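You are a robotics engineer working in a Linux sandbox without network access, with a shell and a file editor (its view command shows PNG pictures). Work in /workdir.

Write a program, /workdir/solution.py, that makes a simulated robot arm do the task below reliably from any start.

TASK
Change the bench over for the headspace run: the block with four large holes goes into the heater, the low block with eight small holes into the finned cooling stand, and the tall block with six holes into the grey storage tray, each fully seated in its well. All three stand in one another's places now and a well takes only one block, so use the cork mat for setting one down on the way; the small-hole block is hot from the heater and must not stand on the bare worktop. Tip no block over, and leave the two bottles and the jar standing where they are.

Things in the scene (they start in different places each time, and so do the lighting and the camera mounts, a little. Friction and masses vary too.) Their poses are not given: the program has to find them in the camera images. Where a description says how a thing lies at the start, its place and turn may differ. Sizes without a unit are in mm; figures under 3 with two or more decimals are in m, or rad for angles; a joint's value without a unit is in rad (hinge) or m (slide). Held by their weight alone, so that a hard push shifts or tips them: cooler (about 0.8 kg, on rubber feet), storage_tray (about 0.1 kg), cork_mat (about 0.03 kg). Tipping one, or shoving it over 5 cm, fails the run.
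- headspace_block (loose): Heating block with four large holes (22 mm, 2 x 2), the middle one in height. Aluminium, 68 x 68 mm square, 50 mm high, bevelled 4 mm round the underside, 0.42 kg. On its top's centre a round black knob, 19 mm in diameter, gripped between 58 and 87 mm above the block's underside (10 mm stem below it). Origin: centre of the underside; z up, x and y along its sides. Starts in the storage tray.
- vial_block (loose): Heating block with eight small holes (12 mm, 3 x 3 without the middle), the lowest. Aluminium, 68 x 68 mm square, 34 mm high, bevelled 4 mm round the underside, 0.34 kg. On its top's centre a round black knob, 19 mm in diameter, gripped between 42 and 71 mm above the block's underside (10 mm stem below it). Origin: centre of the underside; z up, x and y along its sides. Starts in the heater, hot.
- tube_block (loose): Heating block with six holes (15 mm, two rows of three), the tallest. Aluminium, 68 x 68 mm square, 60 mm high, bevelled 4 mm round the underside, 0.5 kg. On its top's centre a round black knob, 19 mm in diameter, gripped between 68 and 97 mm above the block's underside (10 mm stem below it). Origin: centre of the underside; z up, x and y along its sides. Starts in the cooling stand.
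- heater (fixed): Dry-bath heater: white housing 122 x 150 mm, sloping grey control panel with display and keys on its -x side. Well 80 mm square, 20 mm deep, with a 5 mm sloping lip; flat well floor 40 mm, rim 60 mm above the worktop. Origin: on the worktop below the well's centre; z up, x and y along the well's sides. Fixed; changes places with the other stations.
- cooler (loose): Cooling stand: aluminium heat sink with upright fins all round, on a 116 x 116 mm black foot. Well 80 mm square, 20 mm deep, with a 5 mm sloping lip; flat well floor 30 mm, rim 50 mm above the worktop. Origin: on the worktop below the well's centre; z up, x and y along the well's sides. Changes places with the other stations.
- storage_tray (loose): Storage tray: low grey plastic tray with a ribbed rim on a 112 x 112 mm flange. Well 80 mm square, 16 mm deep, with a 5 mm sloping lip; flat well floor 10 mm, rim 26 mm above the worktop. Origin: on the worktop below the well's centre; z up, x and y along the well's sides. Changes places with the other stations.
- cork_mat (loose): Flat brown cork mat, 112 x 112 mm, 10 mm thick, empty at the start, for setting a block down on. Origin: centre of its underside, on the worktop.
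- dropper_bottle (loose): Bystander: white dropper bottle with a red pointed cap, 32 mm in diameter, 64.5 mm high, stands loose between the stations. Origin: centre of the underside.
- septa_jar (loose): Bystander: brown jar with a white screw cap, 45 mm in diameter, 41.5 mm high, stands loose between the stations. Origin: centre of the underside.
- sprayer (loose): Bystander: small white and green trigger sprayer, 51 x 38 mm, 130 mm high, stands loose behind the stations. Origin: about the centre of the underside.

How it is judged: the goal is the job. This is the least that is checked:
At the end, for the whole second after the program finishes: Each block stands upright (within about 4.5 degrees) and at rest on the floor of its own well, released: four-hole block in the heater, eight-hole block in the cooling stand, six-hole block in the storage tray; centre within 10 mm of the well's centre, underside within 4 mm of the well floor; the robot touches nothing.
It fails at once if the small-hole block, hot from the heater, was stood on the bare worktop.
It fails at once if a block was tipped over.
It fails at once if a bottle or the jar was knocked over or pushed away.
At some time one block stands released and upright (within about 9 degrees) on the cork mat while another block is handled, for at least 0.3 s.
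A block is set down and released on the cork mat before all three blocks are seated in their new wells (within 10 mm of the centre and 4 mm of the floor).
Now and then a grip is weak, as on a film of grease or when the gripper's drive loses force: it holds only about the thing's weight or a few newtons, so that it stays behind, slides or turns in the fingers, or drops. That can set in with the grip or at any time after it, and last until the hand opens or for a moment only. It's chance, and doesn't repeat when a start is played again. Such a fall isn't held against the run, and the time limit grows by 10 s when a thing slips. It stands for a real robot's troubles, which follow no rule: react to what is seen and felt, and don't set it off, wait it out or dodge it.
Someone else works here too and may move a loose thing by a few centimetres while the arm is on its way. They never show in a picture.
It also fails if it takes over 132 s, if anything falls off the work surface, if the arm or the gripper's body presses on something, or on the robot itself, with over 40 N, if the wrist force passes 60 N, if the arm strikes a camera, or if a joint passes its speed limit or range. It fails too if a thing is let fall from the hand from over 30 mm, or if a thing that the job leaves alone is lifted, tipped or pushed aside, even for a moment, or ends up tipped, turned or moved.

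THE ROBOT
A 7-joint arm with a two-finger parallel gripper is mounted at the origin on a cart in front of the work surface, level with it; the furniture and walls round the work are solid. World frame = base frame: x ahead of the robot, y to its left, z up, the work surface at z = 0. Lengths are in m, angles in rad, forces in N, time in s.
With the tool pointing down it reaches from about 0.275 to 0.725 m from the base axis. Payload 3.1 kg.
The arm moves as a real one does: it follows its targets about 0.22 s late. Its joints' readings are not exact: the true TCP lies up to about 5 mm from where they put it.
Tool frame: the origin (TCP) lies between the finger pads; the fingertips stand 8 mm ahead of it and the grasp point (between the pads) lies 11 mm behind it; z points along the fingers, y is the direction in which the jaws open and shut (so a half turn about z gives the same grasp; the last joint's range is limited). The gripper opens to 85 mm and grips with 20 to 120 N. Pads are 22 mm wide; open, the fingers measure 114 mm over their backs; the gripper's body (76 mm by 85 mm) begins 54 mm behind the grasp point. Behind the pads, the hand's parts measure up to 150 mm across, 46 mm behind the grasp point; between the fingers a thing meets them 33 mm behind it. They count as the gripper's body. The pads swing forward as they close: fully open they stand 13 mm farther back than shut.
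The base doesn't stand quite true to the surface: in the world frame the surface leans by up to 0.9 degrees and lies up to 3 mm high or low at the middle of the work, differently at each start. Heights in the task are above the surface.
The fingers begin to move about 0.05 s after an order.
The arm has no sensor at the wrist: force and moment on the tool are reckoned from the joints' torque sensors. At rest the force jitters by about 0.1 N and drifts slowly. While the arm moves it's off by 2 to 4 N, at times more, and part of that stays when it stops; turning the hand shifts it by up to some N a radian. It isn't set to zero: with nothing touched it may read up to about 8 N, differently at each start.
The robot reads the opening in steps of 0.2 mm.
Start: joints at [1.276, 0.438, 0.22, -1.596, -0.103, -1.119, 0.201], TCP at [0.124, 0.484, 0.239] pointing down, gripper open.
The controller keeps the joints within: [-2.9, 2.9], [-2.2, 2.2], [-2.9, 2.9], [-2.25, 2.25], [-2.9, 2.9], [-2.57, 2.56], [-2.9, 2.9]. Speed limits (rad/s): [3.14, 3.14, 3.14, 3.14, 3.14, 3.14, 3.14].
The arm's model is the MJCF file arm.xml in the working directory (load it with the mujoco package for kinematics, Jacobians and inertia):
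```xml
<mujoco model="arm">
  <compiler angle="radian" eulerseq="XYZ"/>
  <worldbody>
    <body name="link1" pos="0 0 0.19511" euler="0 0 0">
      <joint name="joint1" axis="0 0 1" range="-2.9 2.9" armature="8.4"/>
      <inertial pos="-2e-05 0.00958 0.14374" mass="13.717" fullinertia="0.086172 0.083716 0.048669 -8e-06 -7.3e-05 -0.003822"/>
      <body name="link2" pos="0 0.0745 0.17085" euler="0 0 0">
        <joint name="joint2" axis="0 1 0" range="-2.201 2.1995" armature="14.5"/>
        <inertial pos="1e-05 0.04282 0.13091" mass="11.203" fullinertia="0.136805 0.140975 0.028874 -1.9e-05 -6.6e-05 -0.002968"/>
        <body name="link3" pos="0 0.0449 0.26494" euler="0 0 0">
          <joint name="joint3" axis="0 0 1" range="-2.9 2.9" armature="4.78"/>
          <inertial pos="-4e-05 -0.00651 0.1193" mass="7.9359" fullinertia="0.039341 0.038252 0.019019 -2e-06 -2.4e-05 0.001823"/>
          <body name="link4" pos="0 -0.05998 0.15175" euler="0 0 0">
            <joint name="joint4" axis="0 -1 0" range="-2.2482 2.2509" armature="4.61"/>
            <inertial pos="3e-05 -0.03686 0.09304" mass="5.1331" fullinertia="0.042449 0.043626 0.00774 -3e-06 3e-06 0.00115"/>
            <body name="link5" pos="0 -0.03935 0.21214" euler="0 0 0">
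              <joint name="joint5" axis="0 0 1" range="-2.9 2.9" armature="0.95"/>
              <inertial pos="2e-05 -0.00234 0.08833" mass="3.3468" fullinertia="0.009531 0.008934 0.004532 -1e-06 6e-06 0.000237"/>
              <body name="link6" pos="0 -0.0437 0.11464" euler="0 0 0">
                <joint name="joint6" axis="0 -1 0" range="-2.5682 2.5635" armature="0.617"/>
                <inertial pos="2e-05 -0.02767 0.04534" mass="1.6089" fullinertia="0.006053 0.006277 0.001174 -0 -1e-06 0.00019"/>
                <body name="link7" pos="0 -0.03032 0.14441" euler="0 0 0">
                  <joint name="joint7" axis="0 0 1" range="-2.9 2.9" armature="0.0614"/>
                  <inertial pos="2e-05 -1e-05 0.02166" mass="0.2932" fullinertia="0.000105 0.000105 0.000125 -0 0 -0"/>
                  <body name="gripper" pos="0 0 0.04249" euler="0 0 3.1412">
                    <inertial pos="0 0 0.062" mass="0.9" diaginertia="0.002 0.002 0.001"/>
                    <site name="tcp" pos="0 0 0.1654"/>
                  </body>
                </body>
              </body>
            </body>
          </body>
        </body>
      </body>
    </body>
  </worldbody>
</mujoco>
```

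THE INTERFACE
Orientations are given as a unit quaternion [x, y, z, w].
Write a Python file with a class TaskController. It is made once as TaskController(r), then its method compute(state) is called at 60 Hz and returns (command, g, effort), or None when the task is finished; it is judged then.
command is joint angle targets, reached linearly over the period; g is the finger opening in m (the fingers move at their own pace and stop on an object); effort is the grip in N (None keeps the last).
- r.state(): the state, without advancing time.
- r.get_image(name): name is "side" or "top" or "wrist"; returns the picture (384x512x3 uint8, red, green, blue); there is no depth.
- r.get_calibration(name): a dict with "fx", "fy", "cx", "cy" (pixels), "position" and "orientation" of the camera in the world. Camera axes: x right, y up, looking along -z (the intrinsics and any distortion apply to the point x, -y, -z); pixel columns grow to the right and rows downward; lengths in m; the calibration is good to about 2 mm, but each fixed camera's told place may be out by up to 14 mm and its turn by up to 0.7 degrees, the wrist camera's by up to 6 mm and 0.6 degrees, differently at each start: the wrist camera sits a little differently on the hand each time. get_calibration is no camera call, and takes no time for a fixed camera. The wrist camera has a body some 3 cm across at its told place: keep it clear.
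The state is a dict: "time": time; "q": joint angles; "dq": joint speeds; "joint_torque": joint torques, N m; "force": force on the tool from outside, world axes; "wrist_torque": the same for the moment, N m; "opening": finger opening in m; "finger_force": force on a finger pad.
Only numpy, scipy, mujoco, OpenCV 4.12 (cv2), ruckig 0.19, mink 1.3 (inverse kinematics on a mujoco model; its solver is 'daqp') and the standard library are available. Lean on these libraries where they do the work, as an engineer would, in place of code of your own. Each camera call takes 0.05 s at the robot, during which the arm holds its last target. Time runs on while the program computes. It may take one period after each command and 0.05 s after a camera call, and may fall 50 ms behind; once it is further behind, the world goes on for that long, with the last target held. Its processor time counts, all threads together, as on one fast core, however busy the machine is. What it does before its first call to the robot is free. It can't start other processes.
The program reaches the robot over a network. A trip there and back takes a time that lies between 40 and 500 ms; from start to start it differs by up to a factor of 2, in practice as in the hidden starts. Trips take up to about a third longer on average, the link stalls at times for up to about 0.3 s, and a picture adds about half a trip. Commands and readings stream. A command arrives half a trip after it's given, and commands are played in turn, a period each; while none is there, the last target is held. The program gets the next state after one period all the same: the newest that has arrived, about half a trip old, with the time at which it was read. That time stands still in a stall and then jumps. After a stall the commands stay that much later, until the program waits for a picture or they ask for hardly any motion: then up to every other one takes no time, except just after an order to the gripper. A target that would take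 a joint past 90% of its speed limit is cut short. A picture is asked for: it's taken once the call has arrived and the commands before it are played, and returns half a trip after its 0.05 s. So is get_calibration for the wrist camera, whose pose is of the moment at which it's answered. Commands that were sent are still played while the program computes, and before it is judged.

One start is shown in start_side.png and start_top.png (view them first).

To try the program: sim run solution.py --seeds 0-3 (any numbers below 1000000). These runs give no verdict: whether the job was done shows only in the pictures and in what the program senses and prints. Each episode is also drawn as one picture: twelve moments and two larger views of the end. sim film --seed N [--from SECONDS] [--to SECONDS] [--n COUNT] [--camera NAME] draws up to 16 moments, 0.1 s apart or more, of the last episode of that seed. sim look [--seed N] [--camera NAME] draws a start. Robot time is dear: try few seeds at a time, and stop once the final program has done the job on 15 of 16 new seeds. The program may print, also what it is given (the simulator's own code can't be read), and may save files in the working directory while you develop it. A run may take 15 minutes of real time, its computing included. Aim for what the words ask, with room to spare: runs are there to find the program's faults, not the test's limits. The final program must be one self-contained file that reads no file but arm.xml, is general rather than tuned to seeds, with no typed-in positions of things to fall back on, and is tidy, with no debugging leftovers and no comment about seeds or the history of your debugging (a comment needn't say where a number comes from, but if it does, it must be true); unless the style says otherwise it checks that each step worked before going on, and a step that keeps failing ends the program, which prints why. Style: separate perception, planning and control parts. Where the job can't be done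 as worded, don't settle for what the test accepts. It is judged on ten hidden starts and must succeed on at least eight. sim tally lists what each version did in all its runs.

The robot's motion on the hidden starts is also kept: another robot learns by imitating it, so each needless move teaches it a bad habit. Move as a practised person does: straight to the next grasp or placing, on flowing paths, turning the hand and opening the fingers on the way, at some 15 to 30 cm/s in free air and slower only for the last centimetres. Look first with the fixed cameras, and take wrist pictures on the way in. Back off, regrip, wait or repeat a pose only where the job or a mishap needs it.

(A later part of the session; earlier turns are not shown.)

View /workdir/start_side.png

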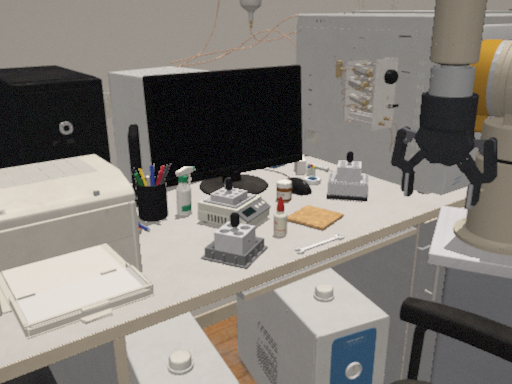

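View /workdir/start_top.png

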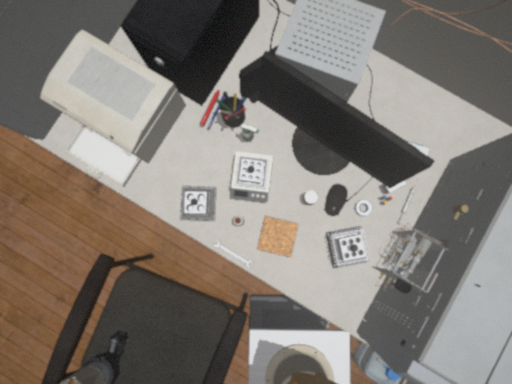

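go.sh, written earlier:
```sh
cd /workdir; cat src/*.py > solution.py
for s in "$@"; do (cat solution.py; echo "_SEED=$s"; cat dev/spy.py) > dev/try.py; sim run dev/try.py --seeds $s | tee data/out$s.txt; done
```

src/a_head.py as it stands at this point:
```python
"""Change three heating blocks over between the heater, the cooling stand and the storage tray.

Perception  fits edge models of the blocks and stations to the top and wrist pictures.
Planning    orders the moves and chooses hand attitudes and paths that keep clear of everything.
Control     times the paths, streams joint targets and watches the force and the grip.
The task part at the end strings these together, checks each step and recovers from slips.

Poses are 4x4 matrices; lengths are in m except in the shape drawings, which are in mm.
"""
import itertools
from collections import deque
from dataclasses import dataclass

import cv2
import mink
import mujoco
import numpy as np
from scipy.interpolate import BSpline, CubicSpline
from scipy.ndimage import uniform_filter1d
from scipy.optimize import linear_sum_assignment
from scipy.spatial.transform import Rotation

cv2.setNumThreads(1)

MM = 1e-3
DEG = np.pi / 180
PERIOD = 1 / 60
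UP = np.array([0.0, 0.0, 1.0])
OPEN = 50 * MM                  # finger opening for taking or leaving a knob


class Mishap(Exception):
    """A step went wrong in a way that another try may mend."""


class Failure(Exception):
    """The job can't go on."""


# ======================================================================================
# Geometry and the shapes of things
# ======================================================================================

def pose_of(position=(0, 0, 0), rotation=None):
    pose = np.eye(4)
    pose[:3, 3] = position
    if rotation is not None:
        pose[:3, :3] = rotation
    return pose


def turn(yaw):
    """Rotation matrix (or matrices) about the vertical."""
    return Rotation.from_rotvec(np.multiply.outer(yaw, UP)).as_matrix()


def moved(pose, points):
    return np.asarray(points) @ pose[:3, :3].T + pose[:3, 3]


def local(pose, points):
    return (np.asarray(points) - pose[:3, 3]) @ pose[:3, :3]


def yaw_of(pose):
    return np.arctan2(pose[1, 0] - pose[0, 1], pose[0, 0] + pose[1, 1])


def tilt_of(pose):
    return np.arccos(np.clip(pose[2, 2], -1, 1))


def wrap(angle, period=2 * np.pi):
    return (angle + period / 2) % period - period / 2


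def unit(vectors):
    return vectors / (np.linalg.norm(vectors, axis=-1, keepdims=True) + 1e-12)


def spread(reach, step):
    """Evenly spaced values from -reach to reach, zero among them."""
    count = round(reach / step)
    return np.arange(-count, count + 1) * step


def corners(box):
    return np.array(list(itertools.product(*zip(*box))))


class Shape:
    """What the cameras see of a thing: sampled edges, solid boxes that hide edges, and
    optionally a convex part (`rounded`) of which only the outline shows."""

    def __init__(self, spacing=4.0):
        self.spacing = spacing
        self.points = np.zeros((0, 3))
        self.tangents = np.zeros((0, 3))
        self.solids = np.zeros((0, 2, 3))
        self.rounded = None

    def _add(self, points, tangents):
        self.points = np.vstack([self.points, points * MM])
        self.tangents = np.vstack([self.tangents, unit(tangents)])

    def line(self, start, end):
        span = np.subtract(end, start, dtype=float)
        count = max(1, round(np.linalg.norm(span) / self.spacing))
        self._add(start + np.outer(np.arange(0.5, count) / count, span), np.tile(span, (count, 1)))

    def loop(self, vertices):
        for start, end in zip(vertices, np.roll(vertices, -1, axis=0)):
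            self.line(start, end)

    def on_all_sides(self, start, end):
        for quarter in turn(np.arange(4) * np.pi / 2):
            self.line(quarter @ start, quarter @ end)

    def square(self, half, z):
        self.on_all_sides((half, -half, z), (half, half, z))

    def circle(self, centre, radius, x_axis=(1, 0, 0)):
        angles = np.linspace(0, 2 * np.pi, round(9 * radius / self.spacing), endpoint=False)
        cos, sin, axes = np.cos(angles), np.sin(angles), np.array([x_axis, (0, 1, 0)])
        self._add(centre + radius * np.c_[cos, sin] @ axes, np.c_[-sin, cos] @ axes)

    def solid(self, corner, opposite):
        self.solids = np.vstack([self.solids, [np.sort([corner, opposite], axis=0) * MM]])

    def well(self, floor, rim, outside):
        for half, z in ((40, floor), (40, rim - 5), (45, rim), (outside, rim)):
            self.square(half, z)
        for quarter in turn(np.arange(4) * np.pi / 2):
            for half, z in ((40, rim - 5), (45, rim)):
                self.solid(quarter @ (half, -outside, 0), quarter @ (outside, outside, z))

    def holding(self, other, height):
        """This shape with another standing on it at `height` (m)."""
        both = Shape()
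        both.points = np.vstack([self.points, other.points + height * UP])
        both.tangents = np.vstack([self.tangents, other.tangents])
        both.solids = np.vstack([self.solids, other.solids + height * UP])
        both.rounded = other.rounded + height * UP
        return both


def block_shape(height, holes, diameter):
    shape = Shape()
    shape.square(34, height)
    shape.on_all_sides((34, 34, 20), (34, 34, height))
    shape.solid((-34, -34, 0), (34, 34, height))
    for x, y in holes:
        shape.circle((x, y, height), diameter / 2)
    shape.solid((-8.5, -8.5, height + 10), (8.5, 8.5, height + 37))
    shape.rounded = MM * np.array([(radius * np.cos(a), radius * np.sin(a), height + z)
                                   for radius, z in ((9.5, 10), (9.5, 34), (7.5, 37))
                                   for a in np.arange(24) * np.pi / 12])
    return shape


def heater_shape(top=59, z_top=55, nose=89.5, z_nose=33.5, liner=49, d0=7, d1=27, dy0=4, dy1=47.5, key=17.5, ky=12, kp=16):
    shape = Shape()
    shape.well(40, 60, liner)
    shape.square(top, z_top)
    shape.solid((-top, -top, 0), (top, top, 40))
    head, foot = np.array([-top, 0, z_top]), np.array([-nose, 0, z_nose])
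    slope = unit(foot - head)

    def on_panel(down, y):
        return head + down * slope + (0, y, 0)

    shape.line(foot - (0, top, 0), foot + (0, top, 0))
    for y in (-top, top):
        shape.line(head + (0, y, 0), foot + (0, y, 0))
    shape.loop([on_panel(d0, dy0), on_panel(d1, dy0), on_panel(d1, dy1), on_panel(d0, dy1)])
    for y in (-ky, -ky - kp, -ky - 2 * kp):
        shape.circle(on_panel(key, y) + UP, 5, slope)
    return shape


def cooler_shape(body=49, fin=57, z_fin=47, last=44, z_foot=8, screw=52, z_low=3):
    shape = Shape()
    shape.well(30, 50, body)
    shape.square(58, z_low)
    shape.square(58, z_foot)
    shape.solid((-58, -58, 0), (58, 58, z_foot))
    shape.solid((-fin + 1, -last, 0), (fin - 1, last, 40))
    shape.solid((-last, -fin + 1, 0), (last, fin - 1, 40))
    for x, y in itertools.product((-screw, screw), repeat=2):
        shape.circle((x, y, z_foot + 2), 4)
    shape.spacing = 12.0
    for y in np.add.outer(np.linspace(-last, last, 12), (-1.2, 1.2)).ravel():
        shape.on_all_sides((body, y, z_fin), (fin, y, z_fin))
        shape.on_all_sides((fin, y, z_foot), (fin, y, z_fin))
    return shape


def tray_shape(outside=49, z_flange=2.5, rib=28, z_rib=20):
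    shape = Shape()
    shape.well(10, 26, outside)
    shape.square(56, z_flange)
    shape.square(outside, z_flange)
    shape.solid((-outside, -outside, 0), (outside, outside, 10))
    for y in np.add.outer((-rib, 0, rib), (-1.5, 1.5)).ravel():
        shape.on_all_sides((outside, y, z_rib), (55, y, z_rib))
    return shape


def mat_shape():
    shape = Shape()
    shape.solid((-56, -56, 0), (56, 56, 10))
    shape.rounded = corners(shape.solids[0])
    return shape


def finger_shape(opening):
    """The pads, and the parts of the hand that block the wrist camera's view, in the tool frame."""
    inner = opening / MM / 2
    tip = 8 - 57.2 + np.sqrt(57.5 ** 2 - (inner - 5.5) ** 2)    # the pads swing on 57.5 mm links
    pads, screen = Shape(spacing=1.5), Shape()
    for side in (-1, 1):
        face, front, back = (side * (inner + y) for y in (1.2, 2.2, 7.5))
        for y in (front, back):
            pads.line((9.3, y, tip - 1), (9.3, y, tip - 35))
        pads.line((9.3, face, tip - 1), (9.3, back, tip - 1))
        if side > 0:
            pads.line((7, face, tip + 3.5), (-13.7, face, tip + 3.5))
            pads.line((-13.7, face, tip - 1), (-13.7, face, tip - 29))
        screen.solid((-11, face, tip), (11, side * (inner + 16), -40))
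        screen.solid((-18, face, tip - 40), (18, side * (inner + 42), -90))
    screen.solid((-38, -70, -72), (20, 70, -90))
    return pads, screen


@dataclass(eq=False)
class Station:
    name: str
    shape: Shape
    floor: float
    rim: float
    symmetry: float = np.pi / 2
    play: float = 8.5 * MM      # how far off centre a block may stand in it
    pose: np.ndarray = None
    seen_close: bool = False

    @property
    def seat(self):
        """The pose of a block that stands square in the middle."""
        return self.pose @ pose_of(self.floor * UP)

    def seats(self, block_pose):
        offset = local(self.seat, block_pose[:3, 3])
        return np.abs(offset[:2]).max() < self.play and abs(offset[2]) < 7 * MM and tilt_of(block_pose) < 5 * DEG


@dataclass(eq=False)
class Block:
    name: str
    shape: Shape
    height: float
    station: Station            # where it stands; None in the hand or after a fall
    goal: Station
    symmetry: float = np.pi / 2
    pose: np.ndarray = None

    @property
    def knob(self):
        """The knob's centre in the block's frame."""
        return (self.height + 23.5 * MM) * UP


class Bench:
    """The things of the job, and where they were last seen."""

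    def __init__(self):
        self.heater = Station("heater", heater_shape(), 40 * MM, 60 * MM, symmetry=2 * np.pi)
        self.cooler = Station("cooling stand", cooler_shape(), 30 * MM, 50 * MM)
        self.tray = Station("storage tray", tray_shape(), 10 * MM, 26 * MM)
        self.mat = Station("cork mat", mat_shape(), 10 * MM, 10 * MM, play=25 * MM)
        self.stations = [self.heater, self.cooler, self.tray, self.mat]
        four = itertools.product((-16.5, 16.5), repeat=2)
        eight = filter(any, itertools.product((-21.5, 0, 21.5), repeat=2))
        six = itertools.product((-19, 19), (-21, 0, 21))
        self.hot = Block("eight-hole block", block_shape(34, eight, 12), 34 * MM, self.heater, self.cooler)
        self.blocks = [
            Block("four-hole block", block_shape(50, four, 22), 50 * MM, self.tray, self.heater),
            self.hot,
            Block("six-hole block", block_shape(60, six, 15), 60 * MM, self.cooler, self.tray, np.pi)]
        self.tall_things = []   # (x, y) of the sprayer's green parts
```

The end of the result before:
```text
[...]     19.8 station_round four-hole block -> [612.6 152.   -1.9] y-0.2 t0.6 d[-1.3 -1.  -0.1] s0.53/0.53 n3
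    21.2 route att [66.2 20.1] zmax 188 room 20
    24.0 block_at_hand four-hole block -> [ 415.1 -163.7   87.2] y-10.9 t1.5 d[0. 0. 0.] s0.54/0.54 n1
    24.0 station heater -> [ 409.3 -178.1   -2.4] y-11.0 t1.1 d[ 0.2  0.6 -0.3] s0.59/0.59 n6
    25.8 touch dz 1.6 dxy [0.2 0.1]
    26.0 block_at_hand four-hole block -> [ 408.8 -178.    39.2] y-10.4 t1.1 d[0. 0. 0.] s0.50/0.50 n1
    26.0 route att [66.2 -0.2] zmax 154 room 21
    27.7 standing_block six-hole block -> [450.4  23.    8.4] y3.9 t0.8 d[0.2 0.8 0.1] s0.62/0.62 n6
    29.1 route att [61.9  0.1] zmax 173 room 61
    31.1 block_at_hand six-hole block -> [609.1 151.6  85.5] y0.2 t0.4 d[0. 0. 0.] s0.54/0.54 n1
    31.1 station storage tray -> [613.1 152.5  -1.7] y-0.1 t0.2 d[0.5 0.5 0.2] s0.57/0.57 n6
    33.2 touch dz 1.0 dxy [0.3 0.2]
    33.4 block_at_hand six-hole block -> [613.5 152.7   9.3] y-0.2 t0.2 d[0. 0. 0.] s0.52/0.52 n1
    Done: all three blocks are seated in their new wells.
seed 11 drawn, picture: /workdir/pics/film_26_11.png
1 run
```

```bash
cd /workdir; python - <<'E'
exec(open('dev/ed.py').read())
ed('a_head.py','shape.rounded = corners(shape.solids[0])','shape.rounded = MM * corners([(-57, -57, 0), (57, 57, 10)])    # its colour bleeds a little past its edge')
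E
cat > dev/brief.py <<'E'
import sys,re,numpy as np
for s in sys.argv[1:]:
    L=open(f'data/out{s}.txt').read().splitlines();dz=[];room=[];sup=[];show=0
    for l in L:
        if 'touch dz' in l: dz.append(float(l.split()[3]))
        if 'room' in l: room.append(int(l.split()[-1]))
        m=re.search(r' d\[(.*?)\] s(\S+)/(\S+) n(\d+)',l)
        if ' s, ' in l and 'seed' not in l: show=9
        if m:
            d=np.array(m[1].split(),float);sup.append(float(m[3]))
            if show>0 or (len(sup)>1 and np.linalg.norm(d)>(1 if 'at_hand' in l else 9)) or float(m[3])<.38: print(l)
        elif show>0 or not re.search('route|mount|touch|1 run',l): print(l.replace('(forces smoothed over 0.04 s; joint_speed as a share of its limit)',''))
        show-=1
    print('    dz',dz,'room',min(room+[99]),'sup',min(sup+[1]))
E
S="3 4 6 7 8 9 10 12"; bash dev/go.sh $S >/dev/null; python dev/brief.py $S
```

```text
seed 3: ran (39.86 s, 0.58 s of it while the program computed)
  peaks : {'wrist_N': 25.19, 'joint_speed': 0.36}
  printed:
    10.3 s, six-hole block: it caught on the way down to the cork mat.
    10.3 route att [164.5  20. ] zmax 176 room 69
    11.9 block_at_hand six-hole block -> [590.1 387.1  89.3] y95.6 t0.2 d[0. 0. 0.] s0.41/0.41 n1
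    11.9 station cork mat -> [602.9 383.1 -10.7] y5.6 t0.0 d[-0.3 -0.1  0.5] s0.79/0.79 n6
    13.3 touch dz 11.7 dxy [0.2 0.1]
    13.6 block_at_hand six-hole block -> [603.1 383.2  11. ] y95.2 t0.1 d[0. 0. 0.] s0.43/0.43 n1
    13.6 route att [149.3  10. ] zmax 155 room 35
       mount [ 1.1  1.1 -1.8] 0.72
    15.4 standing_block eight-hole block -> [657.4 237.7  40.5] y1.4 t0.8 d[-1.5  0.   4.7] s0.50/0.50 n6
    19.9 block_at_hand eight-hole block -> [ 454.  -174.8   87.8] y-100.2 t0.7 d[0. 0. 0.] s0.36/0.36 n1
    21.5 block_at_hand eight-hole block -> [ 446.1 -181.5   30.1] y-99.4 t0.8 d[0. 0. 0.] s0.33/0.33 n1
    Done: all three blocks are seated in their new wells.
seed 3 drawn, picture: /workdir/pics/film_27_3.png
    dz [12.2, 11.7, 5.6, 0.6, -0.5] room 18 sup 0.33
seed 4: ran (23.82 s, 1.08 s of it while the program computed)
  peaks : {'wrist_N': 39.7, 'joint_speed': 0.27}
  printed:
    6.5 s, six-hole block: the block slipped out of the fingers.
    6.8 route att [76.9  0.7] zmax 199 room 31
       mount [2.1 0.8 5.4] 0.76
    7.8 fallen_block six-hole block -> [ 404.9 -134.9   37.2] y172.7 t1.3 d[-2.  -0.6 -2.8] s0.64/0.65 n31
    7.8 route att [76.9  1.3] zmax 210 room 31
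    10.6 route att [91.2 -0. ] zmax 173 room 19
    13.1 block_at_hand six-hole block -> [552.1 196.9  79.2] y-173.5 t0.6 d[-1.3  0.5 -6.5] s0.37/0.52 n5
    13.1 station cork mat -> [554.6 200.4  -7.1] y7.7 t0.0 d[ -1.9   3.  -14.4] s0.68/0.77 n6
    14.5 touch dz 12.1 dxy [0.5 0.4]
    14.5 s, six-hole block: it caught on the way down to the cork mat.
    14.5 route att [92.2  0.3] zmax 179 room 81
    15.7 block_at_hand six-hole block -> [555.8 201.   87. ] y-172.4 t0.2 d[0. 0. 0.] s0.54/0.54 n1
    15.7 station cork mat -> [554.7 200.3  -7.3] y7.6 t0.1 d[ 0.1 -0.1 -0.2] s0.78/0.78 n6
    17.1 touch dz 12.5 dxy [0.2 0.2]
    17.1 block_at_hand six-hole block -> [556.2 200.9  14.7] y-172.3 t0.2 d[0. 0. 0.] s0.52/0.52 n1
    17.1 s, six-hole block: it caught on the way down to the cork mat.
    17.1 route att [92.2  0.2] zmax 179 room 82
    18.4 block_at_hand six-hole block -> [556.4 198.9  89.3] y-172.6 t0.2 d[0. 0. 0.] s0.53/0.53 n1
    18.4 station cork mat -> [554.9 200.4  -7.1] y7.6 t0.1 d[0.1 0.1 0.2] s0.78/0.78 n6
    19.7 touch dz 12.2 dxy [0.  1.4]
    19.7 block_at_hand six-hole block -> [555.9 202.1  14.7] y-172.2 t0.2 d[0. 0. 0.] s0.55/0.55 n1
    19.7 s, six-hole block: it caught on the way down to the cork mat.
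    19.7 route att [92.2  0.2] zmax 179 room 82
    21.0 block_at_hand six-hole block -> [556.  200.1  90. ] y-172.5 t0.2 d[0. 0. 0.] s0.54/0.54 n1
    21.0 station cork mat -> [554.5 200.2  -7.7] y7.6 t0.1 d[-0.4 -0.2 -0.6] s0.78/0.78 n6
    22.4 touch dz 12.8 dxy [-0.1  1.4]
    22.4 block_at_hand six-hole block -> [555.5 202.   14.7] y-172.2 t0.2 d[0. 0. 0.] s0.54/0.54 n1
    22.4 s, six-hole block: it caught on the way down to the cork mat.
    Stopped: the six-hole block didn't get to the cork mat in 5 tries; last, it caught on the way down to the cork mat.
seed 4 drawn, picture: /workdir/pics/film_28_4.png
1 run
    dz [12.1, 12.5, 12.2, 12.8] room 17 sup 0.52
seed 6: ran (38.37 s, 0.82 s of it while the program computed)
  peaks : {'wrist_N': 26.11, 'joint_speed': 0.47}
  printed:
    6.9 station cork mat -> [593.2 296.8  -6.3] y1.5 t0.0 d[ -1.2  -3.1 -12.6] s0.74/0.75 n6
    8.3 s, four-hole block: it caught on the way down to the cork mat.
    8.3 route att [68.3 -0. ] zmax 163 room 81
    9.6 block_at_hand four-hole block -> [594.8 295.8  90.4] y1.3 t0.1 d[0. 0. 0.] s0.52/0.52 n1
    9.6 station cork mat -> [592.7 297.4  -6. ] y1.4 t0.0 d[-0.4  0.5  0.3] s0.75/0.75 n6
    11.0 touch dz 11.8 dxy [-0.  1.]
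    11.3 block_at_hand four-hole block -> [592.8 298.4  15.8] y1.7 t0.1 d[0. 0. 0.] s0.49/0.49 n1
    11.3 route att [68.5  0. ] zmax 175 room 33
       mount [ 0.9  2.6 -4.1] 0.67
    13.3 standing_block six-hole block -> [694.  123.3  33.5] y-4.6 t0.8 d[-1.2  0.9 -2.8] s0.64/0.64 n6
    Done: all three blocks are seated in their new wells.
seed 6 drawn, picture: /workdir/pics/film_29_6.png
    dz [12.0, 11.8, 0.5, 0.5, 1.7] room 3 sup 0.49
seed 7: ran (39.04 s, 1.04 s of it while the program computed)
  peaks : {'wrist_N': 30.71, 'joint_speed': 0.42}
  printed:
    6.8 station cork mat -> [470.   84.   -9.6] y-3.5 t0.0 d[ -1.6  -2.7 -15. ] s0.68/0.78 n6
    29.3 s, four-hole block: the block slipped out of the fingers.
    29.6 route att [77.9  0.3] zmax 189 room 39
    30.3 fallen_block four-hole block -> [465.5  84.2  12. ] y86.5 t0.8 d[ -2.2   0.6 -28. ] s0.59/0.59 n31
    30.3 route att [77.9  0.6] zmax 200 room 36
    33.0 route att [75.2 -0.5] zmax 163 room 27
    35.0 block_at_hand four-hole block -> [ 428.6 -110.    87.3] y83.7 t0.9 d[0. 0. 0.] s0.51/0.51 n1
    35.0 station heater -> [ 428.5 -111.1   -2.7] y-6.5 t0.9 d[-0.1  0.1 -0.8] s0.61/0.61 n6
    36.6 touch dz 2.5 dxy [ 0.3 -0.4]
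    36.8 block_at_hand four-hole block -> [ 428.3 -111.7   39.7] y83.4 t1.0 d[0. 0. 0.] s0.47/0.47 n1
    Done: all three blocks are seated in their new wells.
seed 7 drawn, picture: /workdir/pics/film_30_7.png
    dz [11.2, 0.9, 3.4, 2.5] room 27 sup 0.4
seed 8: ran (36.9 s, 0.77 s of it while the program computed)
  peaks : {'wrist_N': 8.38, 'joint_speed': 0.47}
  printed:
    8.0 station cork mat -> [590.9 387.3  -8.2] y1.6 t0.1 d[ -1.8  -3.  -10.6] s0.61/0.74 n6
    Done: all three blocks are seated in their new wells.
seed 8 drawn, picture: /workdir/pics/film_31_8.png
    dz [10.1, -1.4, 0.4, 1.0] room 20 sup 0.47
seed 9: ran (37.21 s, 0.78 s of it while the program computed)
  peaks : {'wrist_N': 22.06, 'joint_speed': 0.38}
  printed:
    7.1 station cork mat -> [ 441.  -209.    -6.6] y-9.5 t0.1 d[ 2.2 -6.9 -8.9] s0.45/0.79 n6
    Done: all three blocks are seated in their new wells.
seed 9 drawn, picture: /workdir/pics/film_32_9.png
    dz [10.7, -0.2, 2.5, 0.0] room 21 sup 0.49
seed 10: ran (37.21 s, 0.68 s of it while the program computed)
  peaks : {'wrist_N': 21.53, 'joint_speed': 0.45}
  printed:
    7.3 station cork mat -> [437.1  63.   -5. ] y9.6 t0.0 d[  3.2  -3.6 -10.6] s0.70/0.70 n6
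    Done: all three blocks are seated in their new wells.
seed 10 drawn, picture: /workdir/pics/film_33_10.png
    dz [10.1, -0.2, 0.4, 1.0] room 18 sup 0.44
seed 12: ran (36.82 s, 0.8 s of it while the program computed)
  peaks : {'wrist_N': 16.27, 'joint_speed': 0.39}
  printed:
    6.9 station cork mat -> [586.2 222.2  -8.9] y11.4 t0.1 d[ -1.4   0.3 -12.3] s0.60/0.74 n6
    Done: all three blocks are seated in their new wells.
seed 12 drawn, picture: /workdir/pics/film_34_12.png
    dz [11.9, 0.7, 1.3, 1.0] room 22 sup 0.48
```

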